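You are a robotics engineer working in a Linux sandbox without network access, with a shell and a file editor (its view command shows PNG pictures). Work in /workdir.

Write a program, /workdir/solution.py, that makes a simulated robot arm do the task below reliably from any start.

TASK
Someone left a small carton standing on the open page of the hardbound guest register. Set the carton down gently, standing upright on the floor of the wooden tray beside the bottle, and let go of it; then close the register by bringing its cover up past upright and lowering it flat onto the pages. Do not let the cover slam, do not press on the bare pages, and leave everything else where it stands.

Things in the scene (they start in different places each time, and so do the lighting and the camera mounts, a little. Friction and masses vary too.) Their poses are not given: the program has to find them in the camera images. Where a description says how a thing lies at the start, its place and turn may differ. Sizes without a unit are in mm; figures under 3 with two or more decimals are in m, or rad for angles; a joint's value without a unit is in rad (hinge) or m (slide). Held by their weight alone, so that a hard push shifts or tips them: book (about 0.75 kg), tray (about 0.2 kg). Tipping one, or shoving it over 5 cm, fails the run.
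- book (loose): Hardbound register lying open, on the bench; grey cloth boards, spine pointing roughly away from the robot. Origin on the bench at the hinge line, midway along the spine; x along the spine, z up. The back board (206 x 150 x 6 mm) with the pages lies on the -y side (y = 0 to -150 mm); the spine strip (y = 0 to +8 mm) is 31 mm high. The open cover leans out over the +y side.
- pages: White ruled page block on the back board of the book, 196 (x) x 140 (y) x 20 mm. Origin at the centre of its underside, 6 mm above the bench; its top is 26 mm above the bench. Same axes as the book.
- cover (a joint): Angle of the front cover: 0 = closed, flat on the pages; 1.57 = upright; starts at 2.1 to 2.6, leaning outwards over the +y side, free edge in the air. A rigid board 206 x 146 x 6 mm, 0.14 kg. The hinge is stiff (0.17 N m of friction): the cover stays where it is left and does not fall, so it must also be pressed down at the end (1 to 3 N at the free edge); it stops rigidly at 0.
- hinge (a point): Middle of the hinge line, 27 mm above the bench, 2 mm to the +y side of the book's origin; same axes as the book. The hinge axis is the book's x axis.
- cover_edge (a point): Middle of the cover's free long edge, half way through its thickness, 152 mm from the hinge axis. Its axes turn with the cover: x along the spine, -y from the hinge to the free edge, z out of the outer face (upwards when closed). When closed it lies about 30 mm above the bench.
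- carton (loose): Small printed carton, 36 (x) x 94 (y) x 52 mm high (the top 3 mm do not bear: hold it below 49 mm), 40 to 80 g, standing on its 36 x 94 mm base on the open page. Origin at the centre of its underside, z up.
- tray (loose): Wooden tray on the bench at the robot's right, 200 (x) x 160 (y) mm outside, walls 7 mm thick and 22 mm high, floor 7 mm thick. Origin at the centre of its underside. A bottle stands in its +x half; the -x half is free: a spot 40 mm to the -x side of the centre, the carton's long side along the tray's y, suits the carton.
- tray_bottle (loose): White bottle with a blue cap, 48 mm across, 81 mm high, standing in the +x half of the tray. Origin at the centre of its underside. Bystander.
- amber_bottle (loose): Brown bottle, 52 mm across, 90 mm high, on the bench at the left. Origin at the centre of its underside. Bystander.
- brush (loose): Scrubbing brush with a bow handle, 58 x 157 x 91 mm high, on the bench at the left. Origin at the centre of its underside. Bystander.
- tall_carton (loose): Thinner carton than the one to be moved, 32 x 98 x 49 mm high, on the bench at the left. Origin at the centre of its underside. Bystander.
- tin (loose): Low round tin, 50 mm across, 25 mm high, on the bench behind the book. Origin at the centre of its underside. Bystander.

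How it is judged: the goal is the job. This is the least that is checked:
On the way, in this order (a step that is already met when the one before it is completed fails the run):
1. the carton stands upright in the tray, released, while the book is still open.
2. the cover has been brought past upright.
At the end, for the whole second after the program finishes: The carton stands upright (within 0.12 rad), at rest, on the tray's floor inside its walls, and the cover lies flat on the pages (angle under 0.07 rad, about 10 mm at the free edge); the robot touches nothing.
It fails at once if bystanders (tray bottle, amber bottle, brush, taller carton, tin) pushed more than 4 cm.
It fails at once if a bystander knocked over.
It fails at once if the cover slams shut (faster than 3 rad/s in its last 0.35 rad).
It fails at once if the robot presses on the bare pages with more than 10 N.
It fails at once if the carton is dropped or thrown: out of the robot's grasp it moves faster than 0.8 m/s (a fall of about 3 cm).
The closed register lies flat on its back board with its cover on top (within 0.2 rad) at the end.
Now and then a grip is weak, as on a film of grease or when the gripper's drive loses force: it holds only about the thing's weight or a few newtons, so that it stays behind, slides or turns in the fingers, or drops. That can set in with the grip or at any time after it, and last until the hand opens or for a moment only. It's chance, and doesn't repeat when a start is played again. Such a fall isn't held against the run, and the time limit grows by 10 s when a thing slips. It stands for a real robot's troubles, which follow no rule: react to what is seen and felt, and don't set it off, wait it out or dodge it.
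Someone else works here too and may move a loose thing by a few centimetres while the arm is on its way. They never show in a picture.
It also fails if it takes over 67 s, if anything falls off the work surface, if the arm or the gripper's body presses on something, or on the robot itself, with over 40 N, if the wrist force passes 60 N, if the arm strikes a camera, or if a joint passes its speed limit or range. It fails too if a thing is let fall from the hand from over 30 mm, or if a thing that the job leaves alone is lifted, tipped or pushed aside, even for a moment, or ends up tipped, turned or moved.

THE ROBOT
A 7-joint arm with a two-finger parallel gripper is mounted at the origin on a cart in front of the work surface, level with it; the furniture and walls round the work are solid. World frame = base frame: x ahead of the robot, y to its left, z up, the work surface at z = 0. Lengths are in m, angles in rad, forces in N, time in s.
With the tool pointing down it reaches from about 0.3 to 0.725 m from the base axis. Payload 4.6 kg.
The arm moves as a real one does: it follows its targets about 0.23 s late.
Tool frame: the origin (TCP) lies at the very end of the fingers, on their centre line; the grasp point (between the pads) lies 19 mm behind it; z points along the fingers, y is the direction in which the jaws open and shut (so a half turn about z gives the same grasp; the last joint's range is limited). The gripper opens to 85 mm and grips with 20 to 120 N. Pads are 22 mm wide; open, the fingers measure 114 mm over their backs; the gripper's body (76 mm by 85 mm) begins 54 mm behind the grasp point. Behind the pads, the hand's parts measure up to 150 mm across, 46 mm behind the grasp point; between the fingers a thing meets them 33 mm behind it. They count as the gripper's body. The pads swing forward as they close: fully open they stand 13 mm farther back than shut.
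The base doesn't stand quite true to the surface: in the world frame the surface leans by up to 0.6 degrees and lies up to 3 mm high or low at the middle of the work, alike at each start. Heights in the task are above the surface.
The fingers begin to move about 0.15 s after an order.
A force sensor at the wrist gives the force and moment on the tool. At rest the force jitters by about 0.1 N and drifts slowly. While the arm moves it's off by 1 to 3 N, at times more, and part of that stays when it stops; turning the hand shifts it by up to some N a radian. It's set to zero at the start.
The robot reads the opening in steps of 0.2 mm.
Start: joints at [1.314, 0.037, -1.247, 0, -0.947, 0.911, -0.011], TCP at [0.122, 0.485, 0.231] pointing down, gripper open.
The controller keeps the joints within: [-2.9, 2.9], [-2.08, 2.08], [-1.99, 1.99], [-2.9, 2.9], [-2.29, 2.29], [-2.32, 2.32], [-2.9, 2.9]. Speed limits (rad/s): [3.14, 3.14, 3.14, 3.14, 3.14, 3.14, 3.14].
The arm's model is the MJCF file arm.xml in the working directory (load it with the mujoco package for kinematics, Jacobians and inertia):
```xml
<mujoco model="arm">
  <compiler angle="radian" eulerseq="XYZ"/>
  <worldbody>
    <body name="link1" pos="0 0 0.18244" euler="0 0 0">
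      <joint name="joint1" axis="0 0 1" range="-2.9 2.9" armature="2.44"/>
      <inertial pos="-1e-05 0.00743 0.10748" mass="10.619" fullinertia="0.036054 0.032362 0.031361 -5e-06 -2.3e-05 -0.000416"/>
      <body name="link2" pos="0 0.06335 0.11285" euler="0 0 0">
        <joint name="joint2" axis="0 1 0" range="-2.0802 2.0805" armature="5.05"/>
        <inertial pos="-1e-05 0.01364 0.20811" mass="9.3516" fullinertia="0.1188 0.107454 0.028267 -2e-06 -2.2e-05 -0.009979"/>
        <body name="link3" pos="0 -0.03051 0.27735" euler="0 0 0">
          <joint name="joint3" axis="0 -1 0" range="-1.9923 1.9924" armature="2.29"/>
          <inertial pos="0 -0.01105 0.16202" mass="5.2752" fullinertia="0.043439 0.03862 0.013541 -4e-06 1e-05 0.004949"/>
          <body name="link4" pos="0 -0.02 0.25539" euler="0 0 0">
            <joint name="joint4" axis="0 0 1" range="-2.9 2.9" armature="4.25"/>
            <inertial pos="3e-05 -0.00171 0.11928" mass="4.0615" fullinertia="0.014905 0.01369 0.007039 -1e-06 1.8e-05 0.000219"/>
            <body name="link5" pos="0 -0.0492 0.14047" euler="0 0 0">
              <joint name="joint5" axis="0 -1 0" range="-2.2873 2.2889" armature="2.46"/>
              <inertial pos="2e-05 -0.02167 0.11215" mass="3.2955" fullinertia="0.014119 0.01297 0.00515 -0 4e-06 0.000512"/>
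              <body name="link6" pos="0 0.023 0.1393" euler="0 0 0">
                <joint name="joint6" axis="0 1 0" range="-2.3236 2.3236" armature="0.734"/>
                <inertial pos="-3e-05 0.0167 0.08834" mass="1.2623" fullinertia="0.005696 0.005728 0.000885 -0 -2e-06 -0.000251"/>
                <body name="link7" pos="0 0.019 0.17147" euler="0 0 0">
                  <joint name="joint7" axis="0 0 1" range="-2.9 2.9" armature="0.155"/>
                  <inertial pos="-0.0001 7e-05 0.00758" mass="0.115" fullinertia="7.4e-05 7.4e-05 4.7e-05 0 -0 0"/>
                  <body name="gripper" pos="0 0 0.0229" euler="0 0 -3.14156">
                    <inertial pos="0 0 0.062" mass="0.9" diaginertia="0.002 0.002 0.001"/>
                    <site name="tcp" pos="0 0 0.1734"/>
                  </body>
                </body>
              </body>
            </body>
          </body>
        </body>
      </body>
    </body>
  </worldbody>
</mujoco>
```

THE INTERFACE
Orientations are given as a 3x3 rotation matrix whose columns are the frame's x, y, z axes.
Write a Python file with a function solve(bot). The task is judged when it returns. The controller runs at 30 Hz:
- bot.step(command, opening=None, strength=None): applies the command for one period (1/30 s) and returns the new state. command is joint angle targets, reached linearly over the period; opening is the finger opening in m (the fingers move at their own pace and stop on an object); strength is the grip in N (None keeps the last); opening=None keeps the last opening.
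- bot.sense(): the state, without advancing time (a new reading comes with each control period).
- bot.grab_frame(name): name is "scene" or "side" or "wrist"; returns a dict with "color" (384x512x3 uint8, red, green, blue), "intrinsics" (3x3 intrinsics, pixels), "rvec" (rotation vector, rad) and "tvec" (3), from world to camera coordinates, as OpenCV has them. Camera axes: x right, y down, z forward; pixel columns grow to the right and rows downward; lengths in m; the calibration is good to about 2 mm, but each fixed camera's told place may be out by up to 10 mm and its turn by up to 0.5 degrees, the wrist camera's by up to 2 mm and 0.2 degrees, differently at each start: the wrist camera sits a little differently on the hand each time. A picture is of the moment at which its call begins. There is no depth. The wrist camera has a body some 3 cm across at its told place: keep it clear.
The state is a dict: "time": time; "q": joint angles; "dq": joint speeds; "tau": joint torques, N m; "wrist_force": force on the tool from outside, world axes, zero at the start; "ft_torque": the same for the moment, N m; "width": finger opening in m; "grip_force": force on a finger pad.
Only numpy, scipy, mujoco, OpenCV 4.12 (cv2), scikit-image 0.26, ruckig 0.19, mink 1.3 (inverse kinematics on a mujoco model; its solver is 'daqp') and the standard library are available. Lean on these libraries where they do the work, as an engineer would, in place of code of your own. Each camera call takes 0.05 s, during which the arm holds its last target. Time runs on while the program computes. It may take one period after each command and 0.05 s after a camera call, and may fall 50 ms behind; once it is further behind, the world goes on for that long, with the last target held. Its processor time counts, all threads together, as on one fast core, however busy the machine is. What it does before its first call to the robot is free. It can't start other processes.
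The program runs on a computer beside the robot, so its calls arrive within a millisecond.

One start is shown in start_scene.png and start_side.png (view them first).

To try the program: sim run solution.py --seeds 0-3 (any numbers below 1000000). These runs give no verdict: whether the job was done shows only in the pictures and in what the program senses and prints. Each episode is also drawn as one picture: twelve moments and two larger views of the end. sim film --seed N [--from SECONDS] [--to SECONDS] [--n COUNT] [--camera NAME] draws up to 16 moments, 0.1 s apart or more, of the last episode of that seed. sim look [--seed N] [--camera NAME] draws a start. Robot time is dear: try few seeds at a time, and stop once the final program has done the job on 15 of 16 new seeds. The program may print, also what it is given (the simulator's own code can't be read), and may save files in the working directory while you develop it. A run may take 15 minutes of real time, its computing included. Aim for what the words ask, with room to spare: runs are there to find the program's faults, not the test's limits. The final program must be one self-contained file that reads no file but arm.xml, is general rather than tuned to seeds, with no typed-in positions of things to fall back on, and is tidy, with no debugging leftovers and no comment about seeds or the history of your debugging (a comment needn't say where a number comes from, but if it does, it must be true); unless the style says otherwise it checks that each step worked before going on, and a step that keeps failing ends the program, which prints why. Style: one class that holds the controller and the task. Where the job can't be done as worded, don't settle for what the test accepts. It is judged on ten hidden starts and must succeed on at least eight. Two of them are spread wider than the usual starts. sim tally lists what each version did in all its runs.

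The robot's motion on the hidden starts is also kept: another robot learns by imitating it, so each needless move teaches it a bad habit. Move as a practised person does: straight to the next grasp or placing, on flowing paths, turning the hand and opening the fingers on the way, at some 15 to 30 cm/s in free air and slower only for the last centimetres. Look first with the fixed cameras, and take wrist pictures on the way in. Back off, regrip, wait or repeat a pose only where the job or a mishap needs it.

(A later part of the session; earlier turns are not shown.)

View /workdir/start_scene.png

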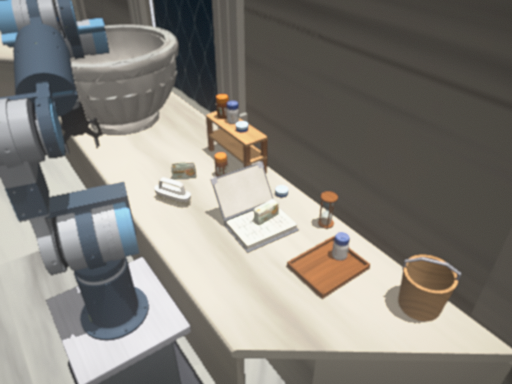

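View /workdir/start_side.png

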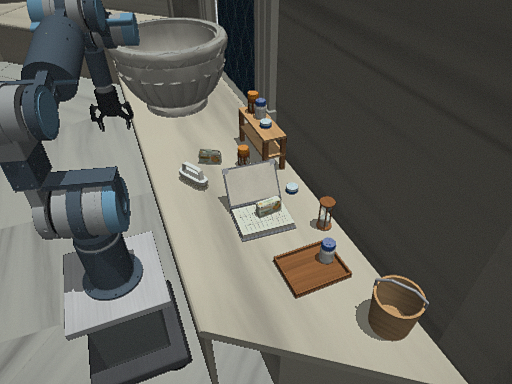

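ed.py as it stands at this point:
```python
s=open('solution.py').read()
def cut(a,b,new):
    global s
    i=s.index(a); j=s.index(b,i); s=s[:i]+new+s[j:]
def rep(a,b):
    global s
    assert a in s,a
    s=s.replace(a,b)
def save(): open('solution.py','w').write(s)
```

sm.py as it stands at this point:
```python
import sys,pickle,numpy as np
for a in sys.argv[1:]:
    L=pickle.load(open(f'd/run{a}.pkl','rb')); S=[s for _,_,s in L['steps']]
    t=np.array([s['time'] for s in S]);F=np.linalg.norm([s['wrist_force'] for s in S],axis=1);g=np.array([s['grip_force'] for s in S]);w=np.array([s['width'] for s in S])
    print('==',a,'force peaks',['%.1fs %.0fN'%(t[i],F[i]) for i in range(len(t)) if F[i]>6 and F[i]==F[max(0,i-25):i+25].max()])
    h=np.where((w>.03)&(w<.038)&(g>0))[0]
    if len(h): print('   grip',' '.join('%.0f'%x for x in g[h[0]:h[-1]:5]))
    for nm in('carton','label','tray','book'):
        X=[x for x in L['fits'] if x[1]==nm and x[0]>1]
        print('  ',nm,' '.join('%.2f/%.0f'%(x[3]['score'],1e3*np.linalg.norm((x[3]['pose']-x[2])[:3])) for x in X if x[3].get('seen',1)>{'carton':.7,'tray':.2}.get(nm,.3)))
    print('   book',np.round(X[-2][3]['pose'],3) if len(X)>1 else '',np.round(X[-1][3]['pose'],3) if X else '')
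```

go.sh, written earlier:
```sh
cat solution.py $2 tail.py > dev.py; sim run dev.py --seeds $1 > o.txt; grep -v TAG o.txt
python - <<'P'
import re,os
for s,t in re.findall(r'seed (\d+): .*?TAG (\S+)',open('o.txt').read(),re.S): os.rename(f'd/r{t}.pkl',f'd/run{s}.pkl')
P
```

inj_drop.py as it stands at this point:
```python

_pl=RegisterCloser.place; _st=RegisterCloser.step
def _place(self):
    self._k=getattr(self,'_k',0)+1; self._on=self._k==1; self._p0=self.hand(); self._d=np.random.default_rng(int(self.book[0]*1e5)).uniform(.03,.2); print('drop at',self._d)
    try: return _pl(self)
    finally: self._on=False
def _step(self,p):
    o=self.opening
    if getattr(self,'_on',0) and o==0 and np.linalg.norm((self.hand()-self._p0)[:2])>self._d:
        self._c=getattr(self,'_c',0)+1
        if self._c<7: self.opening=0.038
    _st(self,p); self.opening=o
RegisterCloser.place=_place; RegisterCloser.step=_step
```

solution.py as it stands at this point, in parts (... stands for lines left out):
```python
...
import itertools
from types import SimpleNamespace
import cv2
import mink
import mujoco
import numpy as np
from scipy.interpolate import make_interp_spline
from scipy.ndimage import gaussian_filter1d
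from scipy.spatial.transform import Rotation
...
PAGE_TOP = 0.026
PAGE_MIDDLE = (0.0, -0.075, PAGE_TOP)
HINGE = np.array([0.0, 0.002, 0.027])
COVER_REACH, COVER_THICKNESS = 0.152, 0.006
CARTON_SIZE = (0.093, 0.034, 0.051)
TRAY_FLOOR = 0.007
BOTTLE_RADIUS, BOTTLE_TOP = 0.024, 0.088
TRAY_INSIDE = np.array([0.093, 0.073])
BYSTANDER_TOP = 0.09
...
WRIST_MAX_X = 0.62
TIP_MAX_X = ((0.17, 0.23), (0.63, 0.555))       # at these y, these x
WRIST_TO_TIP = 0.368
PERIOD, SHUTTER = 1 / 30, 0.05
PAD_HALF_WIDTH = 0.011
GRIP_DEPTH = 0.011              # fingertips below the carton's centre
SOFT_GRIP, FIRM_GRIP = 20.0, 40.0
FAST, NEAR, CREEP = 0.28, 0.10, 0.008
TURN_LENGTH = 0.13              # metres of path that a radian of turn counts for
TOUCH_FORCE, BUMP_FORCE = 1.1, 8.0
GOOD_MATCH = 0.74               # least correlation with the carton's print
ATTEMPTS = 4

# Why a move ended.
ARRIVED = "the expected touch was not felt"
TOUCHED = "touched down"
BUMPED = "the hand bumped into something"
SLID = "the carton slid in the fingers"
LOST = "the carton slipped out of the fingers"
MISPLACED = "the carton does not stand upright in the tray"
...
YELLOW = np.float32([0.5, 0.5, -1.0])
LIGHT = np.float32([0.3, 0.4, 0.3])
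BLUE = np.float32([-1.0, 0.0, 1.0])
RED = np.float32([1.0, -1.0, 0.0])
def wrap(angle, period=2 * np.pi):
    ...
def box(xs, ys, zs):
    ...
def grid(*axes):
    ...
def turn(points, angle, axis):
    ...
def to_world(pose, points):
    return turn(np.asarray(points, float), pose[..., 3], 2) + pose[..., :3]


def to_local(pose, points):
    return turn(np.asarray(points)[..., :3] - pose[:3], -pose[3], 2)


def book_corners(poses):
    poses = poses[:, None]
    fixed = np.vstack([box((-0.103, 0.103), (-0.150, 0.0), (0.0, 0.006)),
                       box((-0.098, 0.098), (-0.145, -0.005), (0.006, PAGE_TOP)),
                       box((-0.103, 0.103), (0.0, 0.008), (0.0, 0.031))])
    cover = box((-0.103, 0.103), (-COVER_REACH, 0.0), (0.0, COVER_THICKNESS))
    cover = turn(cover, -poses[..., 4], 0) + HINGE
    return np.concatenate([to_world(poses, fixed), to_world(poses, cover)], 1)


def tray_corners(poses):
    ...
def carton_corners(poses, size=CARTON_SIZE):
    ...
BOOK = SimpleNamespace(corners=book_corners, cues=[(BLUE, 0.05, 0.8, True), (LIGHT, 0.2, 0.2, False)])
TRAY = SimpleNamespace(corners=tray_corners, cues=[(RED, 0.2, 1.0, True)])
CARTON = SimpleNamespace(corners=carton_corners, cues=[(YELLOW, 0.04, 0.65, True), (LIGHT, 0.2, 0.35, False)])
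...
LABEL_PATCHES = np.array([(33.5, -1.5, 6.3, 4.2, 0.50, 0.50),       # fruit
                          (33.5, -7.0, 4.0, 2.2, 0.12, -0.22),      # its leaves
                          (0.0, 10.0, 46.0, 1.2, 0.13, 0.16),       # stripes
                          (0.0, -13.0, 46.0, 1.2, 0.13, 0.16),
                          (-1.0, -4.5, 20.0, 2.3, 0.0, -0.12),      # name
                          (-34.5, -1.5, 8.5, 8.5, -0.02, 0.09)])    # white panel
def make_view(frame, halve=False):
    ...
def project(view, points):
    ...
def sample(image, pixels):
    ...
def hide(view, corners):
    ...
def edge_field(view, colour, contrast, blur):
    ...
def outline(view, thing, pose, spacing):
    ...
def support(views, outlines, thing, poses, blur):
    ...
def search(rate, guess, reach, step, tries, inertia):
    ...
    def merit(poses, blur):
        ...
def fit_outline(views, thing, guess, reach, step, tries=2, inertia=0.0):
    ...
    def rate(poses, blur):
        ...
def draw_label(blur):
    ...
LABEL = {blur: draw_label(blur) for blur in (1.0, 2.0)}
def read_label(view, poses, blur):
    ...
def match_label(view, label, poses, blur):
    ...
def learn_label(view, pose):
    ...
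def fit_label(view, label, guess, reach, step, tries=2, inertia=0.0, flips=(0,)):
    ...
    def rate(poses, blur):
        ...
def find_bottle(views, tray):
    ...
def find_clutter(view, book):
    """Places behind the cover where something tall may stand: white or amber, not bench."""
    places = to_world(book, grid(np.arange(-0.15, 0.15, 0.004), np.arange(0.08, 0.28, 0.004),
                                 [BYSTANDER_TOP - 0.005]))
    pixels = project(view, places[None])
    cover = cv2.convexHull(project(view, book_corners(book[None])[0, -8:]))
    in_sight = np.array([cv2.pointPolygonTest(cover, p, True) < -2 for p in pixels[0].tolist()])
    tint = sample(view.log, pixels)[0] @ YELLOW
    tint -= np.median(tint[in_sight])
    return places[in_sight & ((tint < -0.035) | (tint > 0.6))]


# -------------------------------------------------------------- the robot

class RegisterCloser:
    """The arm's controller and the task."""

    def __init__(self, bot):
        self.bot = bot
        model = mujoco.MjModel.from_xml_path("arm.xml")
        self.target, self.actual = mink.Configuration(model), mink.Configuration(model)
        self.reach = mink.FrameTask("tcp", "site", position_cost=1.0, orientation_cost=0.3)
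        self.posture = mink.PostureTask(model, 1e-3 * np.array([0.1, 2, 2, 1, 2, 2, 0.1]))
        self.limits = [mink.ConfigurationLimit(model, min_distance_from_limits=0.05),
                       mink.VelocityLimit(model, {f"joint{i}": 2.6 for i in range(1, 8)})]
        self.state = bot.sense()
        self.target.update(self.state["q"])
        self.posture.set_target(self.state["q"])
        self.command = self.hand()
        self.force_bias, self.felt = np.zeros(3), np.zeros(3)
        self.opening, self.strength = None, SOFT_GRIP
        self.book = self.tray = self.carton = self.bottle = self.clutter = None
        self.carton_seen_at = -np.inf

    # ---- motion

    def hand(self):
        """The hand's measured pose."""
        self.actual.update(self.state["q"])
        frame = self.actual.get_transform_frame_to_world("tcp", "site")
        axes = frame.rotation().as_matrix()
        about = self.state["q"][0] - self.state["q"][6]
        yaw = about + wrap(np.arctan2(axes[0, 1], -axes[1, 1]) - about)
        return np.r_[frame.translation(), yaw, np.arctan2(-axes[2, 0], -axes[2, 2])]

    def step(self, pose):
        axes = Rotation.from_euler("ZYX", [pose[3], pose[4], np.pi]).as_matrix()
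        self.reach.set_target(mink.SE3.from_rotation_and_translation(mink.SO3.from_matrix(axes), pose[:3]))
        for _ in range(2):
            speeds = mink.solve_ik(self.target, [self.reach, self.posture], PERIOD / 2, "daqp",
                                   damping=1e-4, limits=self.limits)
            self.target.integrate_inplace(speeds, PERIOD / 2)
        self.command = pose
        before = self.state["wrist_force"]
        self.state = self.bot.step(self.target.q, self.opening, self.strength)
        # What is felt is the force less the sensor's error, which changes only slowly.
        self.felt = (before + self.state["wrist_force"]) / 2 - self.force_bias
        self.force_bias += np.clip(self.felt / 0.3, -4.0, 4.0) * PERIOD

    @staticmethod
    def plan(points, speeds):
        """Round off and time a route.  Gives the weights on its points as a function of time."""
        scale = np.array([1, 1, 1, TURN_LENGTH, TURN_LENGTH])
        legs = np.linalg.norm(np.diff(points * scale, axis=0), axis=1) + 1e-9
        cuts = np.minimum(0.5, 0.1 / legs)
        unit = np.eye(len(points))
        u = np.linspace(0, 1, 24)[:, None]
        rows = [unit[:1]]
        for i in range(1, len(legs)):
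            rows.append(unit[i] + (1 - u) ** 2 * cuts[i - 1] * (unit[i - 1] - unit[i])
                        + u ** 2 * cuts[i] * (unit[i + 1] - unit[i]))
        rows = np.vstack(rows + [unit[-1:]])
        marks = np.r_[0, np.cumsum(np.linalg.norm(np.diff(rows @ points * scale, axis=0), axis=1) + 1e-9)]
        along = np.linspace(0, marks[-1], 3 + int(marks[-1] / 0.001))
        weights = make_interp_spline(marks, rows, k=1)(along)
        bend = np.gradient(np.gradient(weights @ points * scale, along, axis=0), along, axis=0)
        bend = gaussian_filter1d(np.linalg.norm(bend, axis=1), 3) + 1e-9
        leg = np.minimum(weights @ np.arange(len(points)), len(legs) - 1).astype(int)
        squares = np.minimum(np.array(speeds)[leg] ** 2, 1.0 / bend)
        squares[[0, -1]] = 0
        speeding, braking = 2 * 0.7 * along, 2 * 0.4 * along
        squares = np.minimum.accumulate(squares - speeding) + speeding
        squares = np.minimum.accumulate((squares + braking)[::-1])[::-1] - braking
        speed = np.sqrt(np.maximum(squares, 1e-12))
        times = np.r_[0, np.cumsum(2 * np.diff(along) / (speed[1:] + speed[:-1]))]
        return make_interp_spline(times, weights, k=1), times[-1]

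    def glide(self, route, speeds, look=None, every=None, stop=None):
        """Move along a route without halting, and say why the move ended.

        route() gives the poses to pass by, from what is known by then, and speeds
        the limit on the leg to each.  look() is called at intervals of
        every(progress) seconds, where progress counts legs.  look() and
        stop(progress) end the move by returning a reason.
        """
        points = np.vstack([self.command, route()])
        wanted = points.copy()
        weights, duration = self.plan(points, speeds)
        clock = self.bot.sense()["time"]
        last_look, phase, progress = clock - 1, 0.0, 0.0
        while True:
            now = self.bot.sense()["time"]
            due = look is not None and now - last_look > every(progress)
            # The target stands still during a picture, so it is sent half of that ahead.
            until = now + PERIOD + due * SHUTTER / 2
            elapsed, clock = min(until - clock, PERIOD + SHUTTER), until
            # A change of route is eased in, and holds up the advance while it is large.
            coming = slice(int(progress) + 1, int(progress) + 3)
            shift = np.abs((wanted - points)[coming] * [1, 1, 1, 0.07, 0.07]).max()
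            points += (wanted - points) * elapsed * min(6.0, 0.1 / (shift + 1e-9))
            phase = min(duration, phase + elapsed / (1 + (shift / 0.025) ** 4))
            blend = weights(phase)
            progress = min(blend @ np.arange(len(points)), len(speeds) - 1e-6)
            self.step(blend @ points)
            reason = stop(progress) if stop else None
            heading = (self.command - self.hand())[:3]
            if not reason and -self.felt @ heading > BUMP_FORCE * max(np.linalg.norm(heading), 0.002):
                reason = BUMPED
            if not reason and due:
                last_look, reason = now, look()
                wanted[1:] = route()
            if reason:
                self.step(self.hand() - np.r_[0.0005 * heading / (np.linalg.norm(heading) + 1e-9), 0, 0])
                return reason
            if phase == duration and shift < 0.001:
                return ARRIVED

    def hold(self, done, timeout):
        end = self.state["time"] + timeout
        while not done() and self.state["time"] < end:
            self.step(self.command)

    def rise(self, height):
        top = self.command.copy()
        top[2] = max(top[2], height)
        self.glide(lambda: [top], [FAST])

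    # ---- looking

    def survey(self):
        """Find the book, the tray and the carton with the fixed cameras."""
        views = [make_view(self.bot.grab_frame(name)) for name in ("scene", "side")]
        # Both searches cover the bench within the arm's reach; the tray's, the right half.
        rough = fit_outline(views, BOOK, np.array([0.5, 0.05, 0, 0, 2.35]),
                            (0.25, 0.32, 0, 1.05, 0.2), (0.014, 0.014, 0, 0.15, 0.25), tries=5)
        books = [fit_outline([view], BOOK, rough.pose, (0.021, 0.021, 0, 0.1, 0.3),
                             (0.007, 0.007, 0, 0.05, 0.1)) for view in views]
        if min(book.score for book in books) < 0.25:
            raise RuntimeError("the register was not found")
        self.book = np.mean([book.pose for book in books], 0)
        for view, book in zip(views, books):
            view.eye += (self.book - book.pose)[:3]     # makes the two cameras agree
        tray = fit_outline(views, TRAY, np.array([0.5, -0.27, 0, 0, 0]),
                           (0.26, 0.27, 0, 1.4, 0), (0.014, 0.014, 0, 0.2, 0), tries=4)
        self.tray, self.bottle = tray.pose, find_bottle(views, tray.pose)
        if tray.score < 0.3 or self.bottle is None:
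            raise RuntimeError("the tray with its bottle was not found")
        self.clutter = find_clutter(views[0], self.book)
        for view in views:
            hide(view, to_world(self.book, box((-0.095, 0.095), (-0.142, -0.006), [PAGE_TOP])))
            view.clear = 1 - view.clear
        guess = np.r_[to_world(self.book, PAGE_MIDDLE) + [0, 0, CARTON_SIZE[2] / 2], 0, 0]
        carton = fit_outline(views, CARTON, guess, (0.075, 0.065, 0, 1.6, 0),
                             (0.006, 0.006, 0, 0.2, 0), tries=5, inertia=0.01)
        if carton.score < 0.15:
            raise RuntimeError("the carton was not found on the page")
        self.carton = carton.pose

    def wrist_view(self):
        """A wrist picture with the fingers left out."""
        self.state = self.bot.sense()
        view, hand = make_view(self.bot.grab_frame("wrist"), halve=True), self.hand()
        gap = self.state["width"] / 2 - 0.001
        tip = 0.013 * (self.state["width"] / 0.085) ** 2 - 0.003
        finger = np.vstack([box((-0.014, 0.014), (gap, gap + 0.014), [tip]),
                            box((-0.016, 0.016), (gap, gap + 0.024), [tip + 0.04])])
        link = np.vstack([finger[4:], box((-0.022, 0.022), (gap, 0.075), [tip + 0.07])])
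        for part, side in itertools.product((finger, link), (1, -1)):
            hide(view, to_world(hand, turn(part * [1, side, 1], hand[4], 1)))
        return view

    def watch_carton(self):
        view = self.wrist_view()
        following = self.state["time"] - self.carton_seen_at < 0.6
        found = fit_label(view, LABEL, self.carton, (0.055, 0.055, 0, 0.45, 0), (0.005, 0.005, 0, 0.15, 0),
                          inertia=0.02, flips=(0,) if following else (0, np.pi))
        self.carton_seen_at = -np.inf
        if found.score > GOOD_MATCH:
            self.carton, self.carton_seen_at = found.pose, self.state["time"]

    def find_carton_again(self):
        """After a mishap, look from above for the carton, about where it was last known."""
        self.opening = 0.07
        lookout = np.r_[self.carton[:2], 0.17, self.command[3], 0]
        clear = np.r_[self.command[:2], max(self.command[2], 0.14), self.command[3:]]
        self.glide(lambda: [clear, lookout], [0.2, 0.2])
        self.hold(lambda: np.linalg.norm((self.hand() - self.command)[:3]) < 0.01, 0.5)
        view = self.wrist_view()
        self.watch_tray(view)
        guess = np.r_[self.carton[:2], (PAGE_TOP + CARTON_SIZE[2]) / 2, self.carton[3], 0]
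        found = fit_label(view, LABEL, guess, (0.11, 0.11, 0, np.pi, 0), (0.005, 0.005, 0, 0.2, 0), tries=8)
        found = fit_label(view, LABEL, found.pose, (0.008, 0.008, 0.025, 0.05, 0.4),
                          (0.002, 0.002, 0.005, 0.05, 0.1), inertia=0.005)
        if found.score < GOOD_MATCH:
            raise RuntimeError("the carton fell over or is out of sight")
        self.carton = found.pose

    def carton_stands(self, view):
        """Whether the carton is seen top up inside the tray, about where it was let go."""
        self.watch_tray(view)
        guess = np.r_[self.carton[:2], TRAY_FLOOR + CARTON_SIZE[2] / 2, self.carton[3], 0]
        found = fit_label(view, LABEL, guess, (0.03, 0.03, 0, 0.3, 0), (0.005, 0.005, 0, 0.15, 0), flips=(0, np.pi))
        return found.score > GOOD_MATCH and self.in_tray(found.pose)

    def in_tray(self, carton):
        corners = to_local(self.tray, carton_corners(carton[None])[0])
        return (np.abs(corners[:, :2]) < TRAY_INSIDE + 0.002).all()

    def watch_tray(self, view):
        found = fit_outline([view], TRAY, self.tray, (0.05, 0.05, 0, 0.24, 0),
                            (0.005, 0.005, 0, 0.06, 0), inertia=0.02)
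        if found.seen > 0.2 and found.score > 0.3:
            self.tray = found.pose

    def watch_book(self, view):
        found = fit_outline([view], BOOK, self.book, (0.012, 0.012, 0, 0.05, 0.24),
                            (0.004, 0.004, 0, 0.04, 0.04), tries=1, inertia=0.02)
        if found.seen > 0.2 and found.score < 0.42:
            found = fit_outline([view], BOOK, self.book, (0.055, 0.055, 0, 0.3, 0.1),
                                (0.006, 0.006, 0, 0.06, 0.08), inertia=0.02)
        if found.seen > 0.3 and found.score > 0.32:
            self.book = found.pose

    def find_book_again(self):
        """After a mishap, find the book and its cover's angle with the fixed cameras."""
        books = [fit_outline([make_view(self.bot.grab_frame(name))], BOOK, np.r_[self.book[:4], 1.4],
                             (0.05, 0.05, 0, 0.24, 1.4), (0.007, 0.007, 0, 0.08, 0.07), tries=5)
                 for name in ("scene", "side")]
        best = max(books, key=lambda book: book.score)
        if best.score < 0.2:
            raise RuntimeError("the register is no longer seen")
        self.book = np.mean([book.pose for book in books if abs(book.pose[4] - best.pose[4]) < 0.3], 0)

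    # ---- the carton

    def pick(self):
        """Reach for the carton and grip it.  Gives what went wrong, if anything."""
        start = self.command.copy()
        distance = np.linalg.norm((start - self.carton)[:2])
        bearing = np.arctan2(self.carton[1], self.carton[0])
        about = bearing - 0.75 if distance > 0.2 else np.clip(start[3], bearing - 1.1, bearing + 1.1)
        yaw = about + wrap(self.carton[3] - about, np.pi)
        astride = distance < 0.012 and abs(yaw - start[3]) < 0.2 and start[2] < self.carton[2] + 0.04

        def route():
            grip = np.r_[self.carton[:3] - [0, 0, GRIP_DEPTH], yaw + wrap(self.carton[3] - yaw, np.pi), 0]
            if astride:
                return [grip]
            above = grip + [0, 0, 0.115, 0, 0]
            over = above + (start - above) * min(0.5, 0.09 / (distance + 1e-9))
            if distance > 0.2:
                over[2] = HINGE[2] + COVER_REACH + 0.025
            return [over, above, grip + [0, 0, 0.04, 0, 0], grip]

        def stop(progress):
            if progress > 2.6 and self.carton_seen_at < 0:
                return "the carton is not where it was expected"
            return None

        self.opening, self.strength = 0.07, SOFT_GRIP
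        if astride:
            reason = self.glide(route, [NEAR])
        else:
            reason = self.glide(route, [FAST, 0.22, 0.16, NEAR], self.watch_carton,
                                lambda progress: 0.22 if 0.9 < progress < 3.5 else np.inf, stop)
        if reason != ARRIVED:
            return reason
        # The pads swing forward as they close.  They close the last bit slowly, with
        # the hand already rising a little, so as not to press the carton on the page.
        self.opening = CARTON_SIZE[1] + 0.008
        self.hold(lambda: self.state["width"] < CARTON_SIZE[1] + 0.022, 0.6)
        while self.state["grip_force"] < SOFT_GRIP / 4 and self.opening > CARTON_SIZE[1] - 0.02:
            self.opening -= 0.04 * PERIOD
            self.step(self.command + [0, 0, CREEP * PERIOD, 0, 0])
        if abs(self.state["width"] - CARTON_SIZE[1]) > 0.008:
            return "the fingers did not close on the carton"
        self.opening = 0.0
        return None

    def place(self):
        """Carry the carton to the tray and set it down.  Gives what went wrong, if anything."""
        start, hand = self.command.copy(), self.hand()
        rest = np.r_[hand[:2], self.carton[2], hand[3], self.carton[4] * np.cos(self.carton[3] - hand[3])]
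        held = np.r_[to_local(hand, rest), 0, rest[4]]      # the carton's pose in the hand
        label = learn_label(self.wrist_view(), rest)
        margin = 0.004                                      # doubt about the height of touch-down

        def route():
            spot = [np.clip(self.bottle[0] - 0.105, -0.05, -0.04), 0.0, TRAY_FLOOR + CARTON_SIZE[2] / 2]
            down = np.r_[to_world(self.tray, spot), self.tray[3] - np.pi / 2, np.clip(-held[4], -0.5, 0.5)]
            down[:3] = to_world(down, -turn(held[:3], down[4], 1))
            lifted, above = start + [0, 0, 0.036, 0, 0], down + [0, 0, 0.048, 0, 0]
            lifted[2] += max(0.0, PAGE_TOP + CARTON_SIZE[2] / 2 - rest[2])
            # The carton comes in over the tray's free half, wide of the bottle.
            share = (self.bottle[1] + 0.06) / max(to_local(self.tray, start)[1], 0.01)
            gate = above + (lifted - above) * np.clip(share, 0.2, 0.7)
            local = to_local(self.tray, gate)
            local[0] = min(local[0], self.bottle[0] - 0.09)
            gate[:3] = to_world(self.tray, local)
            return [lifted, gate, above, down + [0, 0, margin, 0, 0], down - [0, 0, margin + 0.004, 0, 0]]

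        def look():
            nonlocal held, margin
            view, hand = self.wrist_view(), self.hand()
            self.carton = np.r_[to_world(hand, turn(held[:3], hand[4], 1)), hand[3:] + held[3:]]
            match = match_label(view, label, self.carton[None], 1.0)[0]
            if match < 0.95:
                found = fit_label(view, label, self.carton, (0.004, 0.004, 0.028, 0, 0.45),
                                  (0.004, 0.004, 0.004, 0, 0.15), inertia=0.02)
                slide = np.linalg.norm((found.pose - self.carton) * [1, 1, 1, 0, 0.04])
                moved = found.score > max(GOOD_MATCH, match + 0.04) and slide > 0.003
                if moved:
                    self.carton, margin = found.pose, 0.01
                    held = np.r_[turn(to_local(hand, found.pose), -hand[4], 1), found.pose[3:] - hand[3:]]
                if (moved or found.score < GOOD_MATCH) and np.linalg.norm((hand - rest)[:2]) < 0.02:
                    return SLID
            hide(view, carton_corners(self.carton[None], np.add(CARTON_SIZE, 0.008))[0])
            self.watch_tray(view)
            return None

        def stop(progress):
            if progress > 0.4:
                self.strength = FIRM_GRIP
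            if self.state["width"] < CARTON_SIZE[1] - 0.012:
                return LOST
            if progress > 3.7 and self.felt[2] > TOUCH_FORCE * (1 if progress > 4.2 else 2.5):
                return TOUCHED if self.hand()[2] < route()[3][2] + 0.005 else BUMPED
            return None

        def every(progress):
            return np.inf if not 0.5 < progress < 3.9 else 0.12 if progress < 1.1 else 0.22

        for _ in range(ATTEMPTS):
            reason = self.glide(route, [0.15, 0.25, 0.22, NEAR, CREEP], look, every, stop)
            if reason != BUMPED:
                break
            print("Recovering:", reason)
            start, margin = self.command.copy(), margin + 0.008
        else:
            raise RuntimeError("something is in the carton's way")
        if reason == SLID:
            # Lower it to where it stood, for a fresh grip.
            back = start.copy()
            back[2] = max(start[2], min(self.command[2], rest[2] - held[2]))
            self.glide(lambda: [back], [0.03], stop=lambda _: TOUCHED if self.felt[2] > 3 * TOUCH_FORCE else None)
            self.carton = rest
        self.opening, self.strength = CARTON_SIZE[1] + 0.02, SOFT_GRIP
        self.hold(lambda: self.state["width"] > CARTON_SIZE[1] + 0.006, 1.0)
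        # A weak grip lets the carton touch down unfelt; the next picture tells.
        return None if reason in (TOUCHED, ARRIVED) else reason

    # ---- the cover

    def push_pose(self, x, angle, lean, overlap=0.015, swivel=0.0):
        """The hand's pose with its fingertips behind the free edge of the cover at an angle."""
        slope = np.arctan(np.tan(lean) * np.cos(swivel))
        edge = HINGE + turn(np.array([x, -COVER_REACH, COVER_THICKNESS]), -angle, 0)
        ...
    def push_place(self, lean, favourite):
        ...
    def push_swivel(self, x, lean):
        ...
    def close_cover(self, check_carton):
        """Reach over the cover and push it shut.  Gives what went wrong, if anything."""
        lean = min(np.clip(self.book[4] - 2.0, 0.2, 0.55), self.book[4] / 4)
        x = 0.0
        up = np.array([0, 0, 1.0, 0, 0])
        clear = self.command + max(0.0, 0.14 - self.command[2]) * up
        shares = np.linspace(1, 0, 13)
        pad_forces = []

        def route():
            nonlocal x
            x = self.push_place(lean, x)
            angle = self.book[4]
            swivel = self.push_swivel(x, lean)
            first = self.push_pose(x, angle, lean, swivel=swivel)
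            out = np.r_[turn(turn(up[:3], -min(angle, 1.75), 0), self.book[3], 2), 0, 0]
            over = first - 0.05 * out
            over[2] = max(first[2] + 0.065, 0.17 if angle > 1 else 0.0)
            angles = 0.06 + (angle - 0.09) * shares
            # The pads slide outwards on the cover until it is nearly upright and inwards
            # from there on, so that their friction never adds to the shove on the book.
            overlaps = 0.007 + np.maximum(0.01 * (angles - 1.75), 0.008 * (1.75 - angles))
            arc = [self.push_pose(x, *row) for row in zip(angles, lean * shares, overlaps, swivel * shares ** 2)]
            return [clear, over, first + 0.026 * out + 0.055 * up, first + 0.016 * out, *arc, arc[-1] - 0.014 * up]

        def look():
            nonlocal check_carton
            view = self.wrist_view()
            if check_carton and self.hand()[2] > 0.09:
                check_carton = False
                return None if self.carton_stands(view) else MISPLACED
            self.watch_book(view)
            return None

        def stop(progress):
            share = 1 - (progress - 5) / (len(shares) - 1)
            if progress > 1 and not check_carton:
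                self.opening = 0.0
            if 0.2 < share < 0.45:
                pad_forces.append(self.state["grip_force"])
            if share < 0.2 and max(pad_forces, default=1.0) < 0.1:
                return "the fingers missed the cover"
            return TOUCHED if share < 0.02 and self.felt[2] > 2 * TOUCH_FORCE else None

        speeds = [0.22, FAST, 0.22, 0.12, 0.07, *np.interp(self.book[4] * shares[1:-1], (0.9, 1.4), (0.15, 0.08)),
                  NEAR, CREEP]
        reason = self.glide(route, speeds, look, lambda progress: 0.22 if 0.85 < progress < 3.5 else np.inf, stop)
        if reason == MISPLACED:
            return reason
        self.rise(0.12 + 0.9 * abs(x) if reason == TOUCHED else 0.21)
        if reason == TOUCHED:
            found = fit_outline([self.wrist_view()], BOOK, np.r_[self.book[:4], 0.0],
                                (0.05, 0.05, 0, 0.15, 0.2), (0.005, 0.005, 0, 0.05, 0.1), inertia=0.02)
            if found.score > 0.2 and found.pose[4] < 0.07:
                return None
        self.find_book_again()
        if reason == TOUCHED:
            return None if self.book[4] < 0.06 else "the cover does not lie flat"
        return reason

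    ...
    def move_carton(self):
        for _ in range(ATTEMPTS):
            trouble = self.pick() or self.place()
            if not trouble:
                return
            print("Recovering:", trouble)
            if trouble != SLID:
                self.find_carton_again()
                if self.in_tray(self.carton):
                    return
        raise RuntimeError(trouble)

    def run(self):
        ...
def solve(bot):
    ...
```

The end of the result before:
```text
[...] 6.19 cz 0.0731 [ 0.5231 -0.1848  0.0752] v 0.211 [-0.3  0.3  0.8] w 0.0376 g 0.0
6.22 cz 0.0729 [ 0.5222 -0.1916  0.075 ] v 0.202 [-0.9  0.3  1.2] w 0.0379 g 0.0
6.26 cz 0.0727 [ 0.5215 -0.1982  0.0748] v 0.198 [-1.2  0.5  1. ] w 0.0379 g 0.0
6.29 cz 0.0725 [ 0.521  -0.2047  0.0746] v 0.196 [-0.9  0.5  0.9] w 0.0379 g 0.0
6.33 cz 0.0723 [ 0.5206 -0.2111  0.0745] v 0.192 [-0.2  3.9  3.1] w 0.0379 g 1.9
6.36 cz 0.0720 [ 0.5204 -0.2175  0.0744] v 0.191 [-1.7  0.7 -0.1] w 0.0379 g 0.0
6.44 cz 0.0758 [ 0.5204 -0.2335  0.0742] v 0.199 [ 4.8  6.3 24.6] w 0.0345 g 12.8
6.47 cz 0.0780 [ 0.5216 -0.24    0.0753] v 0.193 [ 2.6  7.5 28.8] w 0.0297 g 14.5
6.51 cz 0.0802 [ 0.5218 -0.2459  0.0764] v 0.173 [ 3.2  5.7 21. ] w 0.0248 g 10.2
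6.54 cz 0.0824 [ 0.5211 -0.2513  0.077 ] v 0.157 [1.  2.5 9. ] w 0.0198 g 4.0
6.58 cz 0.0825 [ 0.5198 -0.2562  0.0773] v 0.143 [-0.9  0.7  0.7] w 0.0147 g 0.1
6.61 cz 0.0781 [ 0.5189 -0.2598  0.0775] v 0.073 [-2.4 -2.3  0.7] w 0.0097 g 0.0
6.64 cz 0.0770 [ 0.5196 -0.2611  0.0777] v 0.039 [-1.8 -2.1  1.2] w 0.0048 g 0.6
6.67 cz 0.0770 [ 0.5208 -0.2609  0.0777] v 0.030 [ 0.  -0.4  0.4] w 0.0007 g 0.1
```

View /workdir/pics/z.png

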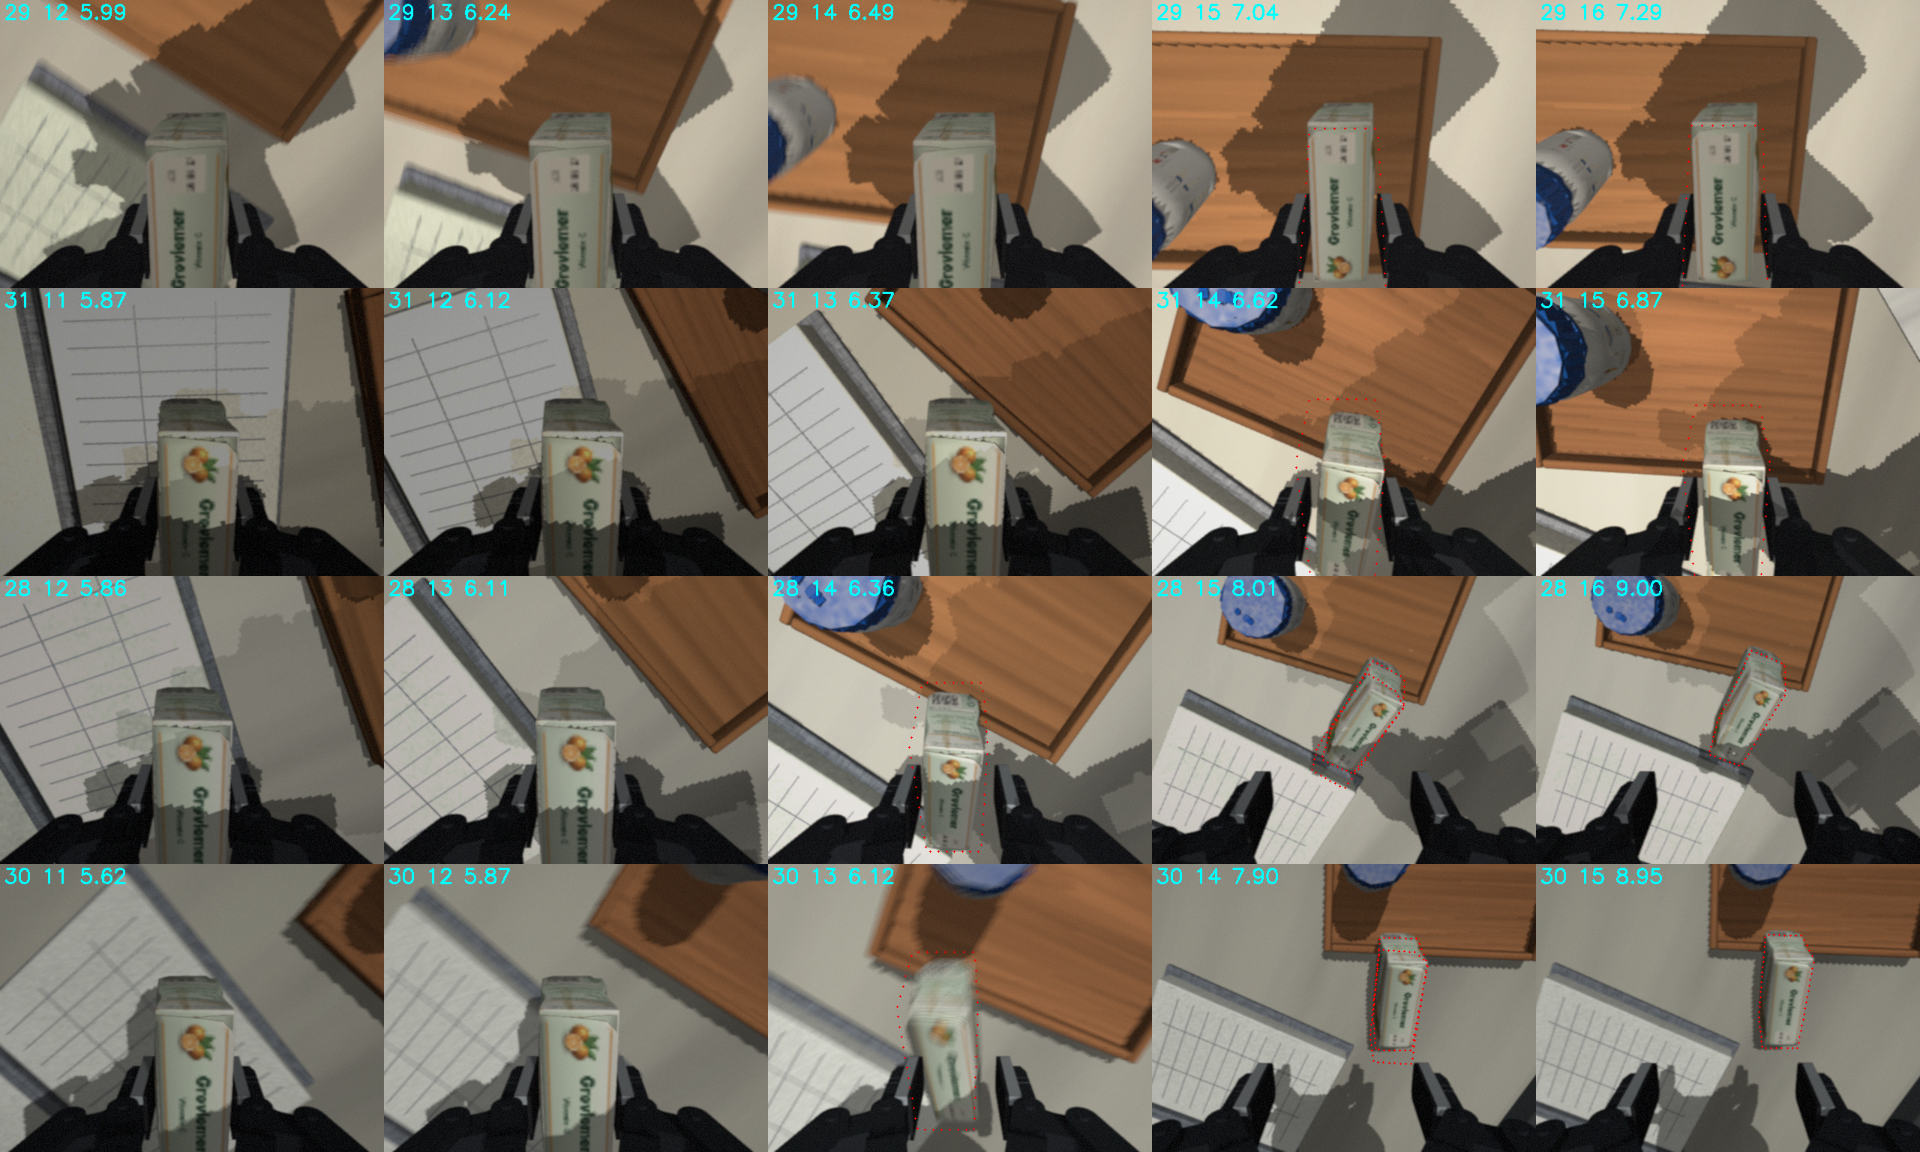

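```bash
cd /workdir; python - <<'E'
from ed import *
rep("GOOD_MATCH = 0.74               # least correlation with the carton's print\n","GOOD_MATCH, FAIR_MATCH = 0.74, 0.64             # correlations with the carton's print\n")
cut("    def watch_carton","    def find_carton_again",'''    def watch_carton(self):
        view = self.wrist_view()
        found = fit_label(view, LABEL, self.carton, (0.01, 0.01, 0, 0.1, 0), (0.004, 0.004, 0, 0.1, 0), tries=1)
        if found.score < 0.8:
            found = fit_label(view, LABEL, self.carton, (0.06, 0.06, 0, 0.45, 0), (0.005, 0.005, 0, 0.15, 0),
                              inertia=0.02, flips=(0, np.pi))
        as_expected = np.linalg.norm((found.pose - self.carton)[:2]) < 0.015
        self.carton_seen = found.score > (FAIR_MATCH if as_expected else GOOD_MATCH)
        if self.carton_seen:
            self.carton = found.pose

''')
rep("self.carton_seen_at = -np.inf","self.carton_seen = False");rep("self.carton_seen_at < 0","not self.carton_seen")
rep("        self.hold(lambda: np.linalg.norm((self.hand() - self.command)[:3]) < 0.01, 0.5)\n","        self.settle()\n")
rep("    def rise(",'''    def settle(self):
        self.hold(lambda: np.abs(self.state["dq"]).max() < 0.1, 0.6)

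    def rise(''')
rep("        if found.score < GOOD_MATCH:\n            raise","        if found.score < (GOOD_MATCH + FAIR_MATCH) / 2:\n            raise")
rep("return found.score > GOOD_MATCH and self.in_tray","return found.score > FAIR_MATCH and self.in_tray")
rep('''        self.opening, self.strength = 0.07, SOFT_GRIP
        if astride:
            reason = self.glide(route, [NEAR])
        else:
''','''        if astride:
            reason = self.glide(route, [NEAR])
        else:
            self.opening = 0.07
''')
cut("    def place(","    # ---- the cover",'''    def hand_is_empty(self):
        return self.state["width"] < CARTON_SIZE[1] - 0.012

    def carry(self, view, margin):
        """Take the gripped carton to the tray's floor, and say why the move ended.

        The view shows the carton in the hand; margin is the doubt about its height.
        """
        start, hand, width = self.command.copy(), self.hand(), self.state["width"]
        self.carton = np.r_[self.carton[:3], hand[3], self.carton[4] * np.cos(self.carton[3] - hand[3])]
        label, held = learn_label(view, self.carton), pose_in(hand, self.carton)
        lift = 0.036 + max(-0.02, PAGE_TOP - carton_corners(self.carton[None])[0, :, 2].min())
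        firm = False

        def route():
            spot = [np.clip(self.bottle[0] - 0.105, -0.05, -0.04), 0.0, TRAY_FLOOR + CARTON_SIZE[2] / 2]
            down = np.r_[to_world(self.tray, spot), self.tray[3] - np.pi / 2, np.clip(-held[4], -0.5, 0.5)]
            down[:3] = to_world(down, -turn(held[:3], down[4], 1))
            down[2] += CARTON_SIZE[0] / 2 * abs(np.sin(held[4] + down[4]))
            lifted, above = start + lift * UP, down + 0.048 * UP
            # The carton comes in over the tray's free half, wide of the bottle.
            share = (self.bottle[1] + 0.06) / max(to_local(self.tray, start)[1], 0.01)
            gate = above + (lifted - above) * np.clip(share, 0.2, 0.7)
            local = to_local(self.tray, gate)
            local[0] = min(local[0], self.bottle[0] - 0.09)
            gate[:3] = to_world(self.tray, local)
            return [lifted, gate, above, down + margin * UP, down - (margin + 0.002) * UP]

        def look():
            view, hand = self.wrist_view(), self.hand()
            self.carton = np.r_[to_world(hand, turn(held[:3], hand[4], 1)), hand[3:] + held[3:]]
            match = match_label(view, label, self.carton[None], 1.0)[0]
            if match < 0.93:
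                found = fit_label(view, label, self.carton, (0.004, 0.004, 0.016, 0, 0.3),
                                  (0.004, 0.004, 0.004, 0, 0.15), inertia=0.02)
                slide = np.linalg.norm((found.pose - self.carton) * [1, 1, 1, 0, 0.04])
                if match < FAIR_MATCH or (found.score > match + 0.04 and slide > 0.003):
                    return SLID
            hide(view, carton_corners(self.carton[None], np.add(CARTON_SIZE, 0.008))[0])
            self.watch_tray(view)
            return None

        def every(progress):
            return np.inf if not 0.5 < progress < 3.9 else 0.12 if progress < 1.1 else 0.22

        def stop(progress):
            nonlocal firm
            firm = firm or self.state["grip_force"] > SOFT_GRIP / 2
            if progress > 0.4:
                self.strength = FIRM_GRIP
            if self.state["width"] < width - 0.0009 or (firm and self.state["grip_force"] < 0.2):
                return SLID
            if progress > 3.7 and self.felt[2] > TOUCH_FORCE * (1 if progress > 4.2 else 2.5):
                return TOUCHED if self.hand()[2] < route()[3][2] + 0.005 else BUMPED
            return None

        return self.glide(route, [0.15, 0.25, 0.22, 0.08, CREEP], look, every, stop)

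    def lower(self, pose):
        """Go slowly down to a pose, or until the carton touches something."""
        self.glide(lambda: [pose], [0.02], stop=lambda _: TOUCHED if self.felt[2] > 3 * TOUCH_FORCE else None)

    def place(self):
        """Set the gripped carton down, in the tray if all goes well.  Gives what went wrong, if anything."""
        start, view, margin = self.command.copy(), self.wrist_view(), 0.004
        self.carton = rest = np.r_[self.hand()[:2], self.carton[2:]]
        for _ in range(2 * ATTEMPTS):
            reason = self.carry(view, margin)
            # A weak grip lets the carton touch down unfelt; a picture on leaving checks it.
            if reason in (TOUCHED, ARRIVED):
                return None
            self.settle()
            if self.hand_is_empty():
                return LOST
            view, hand, margin = self.wrist_view(), self.hand(), 0.009
            found = fit_label(view, LABEL, np.r_[hand[:4] - [0, 0, 0.005, 0], 0], (0.03, 0.03, 0.02, 0, 0.75),
                              (0.005, 0.005, 0.005, 0, 0.15), tries=3, inertia=0.01, flips=(0, np.pi))
            seen = found.score > GOOD_MATCH
            if np.linalg.norm((hand - rest)[:2]) < 0.025:
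                # Still over the place where it stood: put it back for a fresh grip.
                sag = hand[2] + GRIP_DEPTH - found.pose[2] if seen else 0.0
                self.lower(start + max(0.0, sag - 0.006) * UP)
                self.carton = rest
                return SLID if seen and np.linalg.norm((found.pose - hand)[:2]) < 0.02 else LOST
            if not seen:
                self.lower(np.r_[hand[:2], PAGE_TOP + 0.008, hand[3:]])
                return LOST
            self.carton = found.pose
            if self.in_tray(self.carton) and self.carton[2] < TRAY_FLOOR + CARTON_SIZE[2] / 2 + 0.007:
                return None
            print("Recovering:", reason)
        raise RuntimeError(reason)

    def release(self):
        self.opening, self.strength = CARTON_SIZE[1] + 0.02, SOFT_GRIP
        self.hold(lambda: self.state["width"] > CARTON_SIZE[1] + 0.006, 1.0)

''')
rep("            trouble = self.pick() or self.place()\n","""            trouble = self.pick()
            if not trouble:
                trouble = self.place()
                self.release()
""")
rep("def book_corners",'''def pose_in(hand, pose):
    """A pose as seen from the hand."""
    return np.r_[turn(to_local(hand, pose), -hand[4], 1), pose[3:] - hand[3:]]


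def book_corners''')
rep("ATTEMPTS = 4\n","ATTEMPTS = 4\nUP = np.array([0.0, 0.0, 1.0, 0.0, 0.0])\n")
rep("        up = np.array([0, 0, 1.0, 0, 0])\n","");rep("* up","* UP");rep("up[:3]","UP[:3]")
rep("grip + [0, 0, 0.115, 0, 0]","grip + 0.115 * UP");rep("grip + [0, 0, 0.04, 0, 0]","grip + 0.04 * UP");rep("[0, 0, CREEP * PERIOD, 0, 0]","CREEP * PERIOD * UP")
save()
E
bash go.sh 28-31 inj_drop.py | grep -v drawn; python sm.py 28 29 30 31 | grep -E '==|label'
sed 's/self._c<7: self.opening=0.038/self._c<3: self.opening=0.036/' inj_drop.py > inj_drop2.py;  bash go.sh 32-34 inj_drop2.py | grep -v drawn;  python sm.py 32 33 34 | grep -E '==|label'; bash go.sh 35 inj_slip.py; python sm.py 35 | grep -E '==|label'; sim tally | tail -4
```

```text
seed 28: ran (23.77 s, 1.02 s of it while the program computed)
  peaks (forces smoothed over 0.04 s; joint_speed as a share of its limit): {'wrist_N': 11.13, 'joint_speed': 0.29}
  printed:
    drop at 0.09466826671258911
    Recovering: the carton slipped out of the fingers
    drop at 0.09466826671258911
    Done: the carton stands in the tray and the register is closed.
seed 29: ran (15.82 s, 0.67 s of it while the program computed)
  peaks (forces smoothed over 0.04 s; joint_speed as a share of its limit): {'wrist_N': 13.14, 'joint_speed': 0.27}
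  printed:
    drop at 0.1589538091535425
    Done: the carton stands in the tray and the register is closed.
seed 30: stopped at 10.18 s: the force at the wrist passed 60 N (10.18 s, 1.22 s of it while the program computed)
  peaks (forces smoothed over 0.04 s; joint_speed as a share of its limit): {'wrist_N': 61.07, 'joint_speed': 0.2}
  printed:
    drop at 0.0735065002627073
    Recovering: the carton slid in the fingers
    Recovering: the carton slipped out of the fingers
seed 31: stopped at 10.70 s: the force at the wrist passed 60 N (10.7 s, 1.0 s of it while the program computed)
  peaks (forces smoothed over 0.04 s; joint_speed as a share of its limit): {'wrist_N': 60.22, 'joint_speed': 0.26}
  printed:
    drop at 0.08029164773067149
    Recovering: the carton slipped out of the fingers
4 run
== 28 force peaks ['4.9s 7N', '21.6s 12N']
   label 0.20/28 0.60/61 0.80/10 0.80/10 0.86/1 0.88/1 0.91/1 0.91/0 0.89/21 0.93/10 0.93/0 0.92/1 0.92/1 0.91/1 0.91/11
== 29 force peaks ['3.6s 6N', '5.1s 8N', '6.8s 8N', '9.0s 8N', '13.7s 15N']
   label 0.15/13 0.44/35 0.52/18 0.92/14 0.91/2 0.93/2 0.93/2 0.93/2 0.92/1 0.86/28 0.90/6
== 30 force peaks ['4.9s 6N', '10.2s 71N']
   label 0.33/11 0.61/35 0.85/10 0.93/0 0.93/1 0.93/1 0.92/1 0.77/35 0.87/13 0.93/17 0.93/0 0.92/1 0.91/1 0.89/2
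== 31 force peaks ['5.1s 7N', '10.7s 66N']
   label 0.22/27 0.59/50 0.82/10 0.84/2 0.84/2 0.88/1 0.89/0 0.88/53 0.92/13 0.92/0 0.91/2 0.91/1 0.90/2
seed 32: ran (20.05 s, 0.6 s of it while the program computed)
  peaks (forces smoothed over 0.04 s; joint_speed as a share of its limit): {'wrist_N': 12.11, 'joint_speed': 0.28}
  printed:
    drop at 0.07553084409011471
    Recovering: the carton slid in the fingers
    Done: the carton stands in the tray and the register is closed.
seed 33: ran (18.28 s, 0.63 s of it while the program computed)
  peaks (forces smoothed over 0.04 s; joint_speed as a share of its limit): {'wrist_N': 14.97, 'joint_speed': 0.36}
  printed:
    drop at 0.04937149137500557
    Recovering: the carton slid in the fingers
    Done: the carton stands in the tray and the register is closed.
seed 34: ran (20.01 s, 0.68 s of it while the program computed)
  peaks (forces smoothed over 0.04 s; joint_speed as a share of its limit): {'wrist_N': 9.76, 'joint_speed': 0.3}
  printed:
    drop at 0.08605951784565675
    Recovering: the carton slid in the fingers
    Done: the carton stands in the tray and the register is closed.
3 run
== 32 force peaks ['4.7s 8N', '9.7s 7N', '13.5s 6N', '17.9s 13N']
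   label 0.18/11 0.58/38 0.83/12 0.90/2 0.92/2 0.93/2 0.92/1 0.92/6 0.91/8
== 33 force peaks ['4.7s 6N', '9.2s 16N', '16.1s 11N']
   label 0.22/4 0.54/54 0.84/6 0.84/1 0.84/1 0.81/1 0.81/0 0.97/3 0.84/14 0.93/0 0.92/0 0.83/23
== 34 force peaks ['5.0s 7N', '10.2s 9N', '17.7s 10N']
   label 0.25/20 0.45/29 0.44/13 0.85/9 0.84/1 0.86/1 0.89/1 0.90/1 0.90/1 0.88/7 0.93/0 0.91/0 0.88/8
seed 35: ran (19.55 s, 0.63 s of it while the program computed)
  peaks (forces smoothed over 0.04 s; joint_speed as a share of its limit): {'wrist_N': 11.79, 'joint_speed': 0.41}
  printed:
    Recovering: the carton slid in the fingers
    Done: the carton stands in the tray and the register is closed.
seed 35 drawn, picture: /workdir/pics/film_80_35.png
1 run
== 35 force peaks ['5.1s 6N', '6.5s 12N', '9.8s 10N', '13.6s 7N', '17.4s 13N']
   label 0.38/26 0.71/46 0.45/8 0.93/5 0.92/1 0.93/1 0.91/1 0.91/0 0.91/1 0.90/16 0.92/3
version 12, dev.py: 4 runs, on seeds 28-31; peak wrist force 61 N, highest fall 24 mm, largest shift of a thing to be left alone 0 mm
version 13, dev.py: 3 runs, on seeds 32-34; peak wrist force 15 N, highest fall 4 mm, largest shift of a thing to be left alone 0 mm
version 14, dev.py: 1 runs, on seeds 35; peak wrist force 12 N, highest fall 0 mm, largest shift of a thing to be left alone 0 mm
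The program as it stands hasn't run.
```

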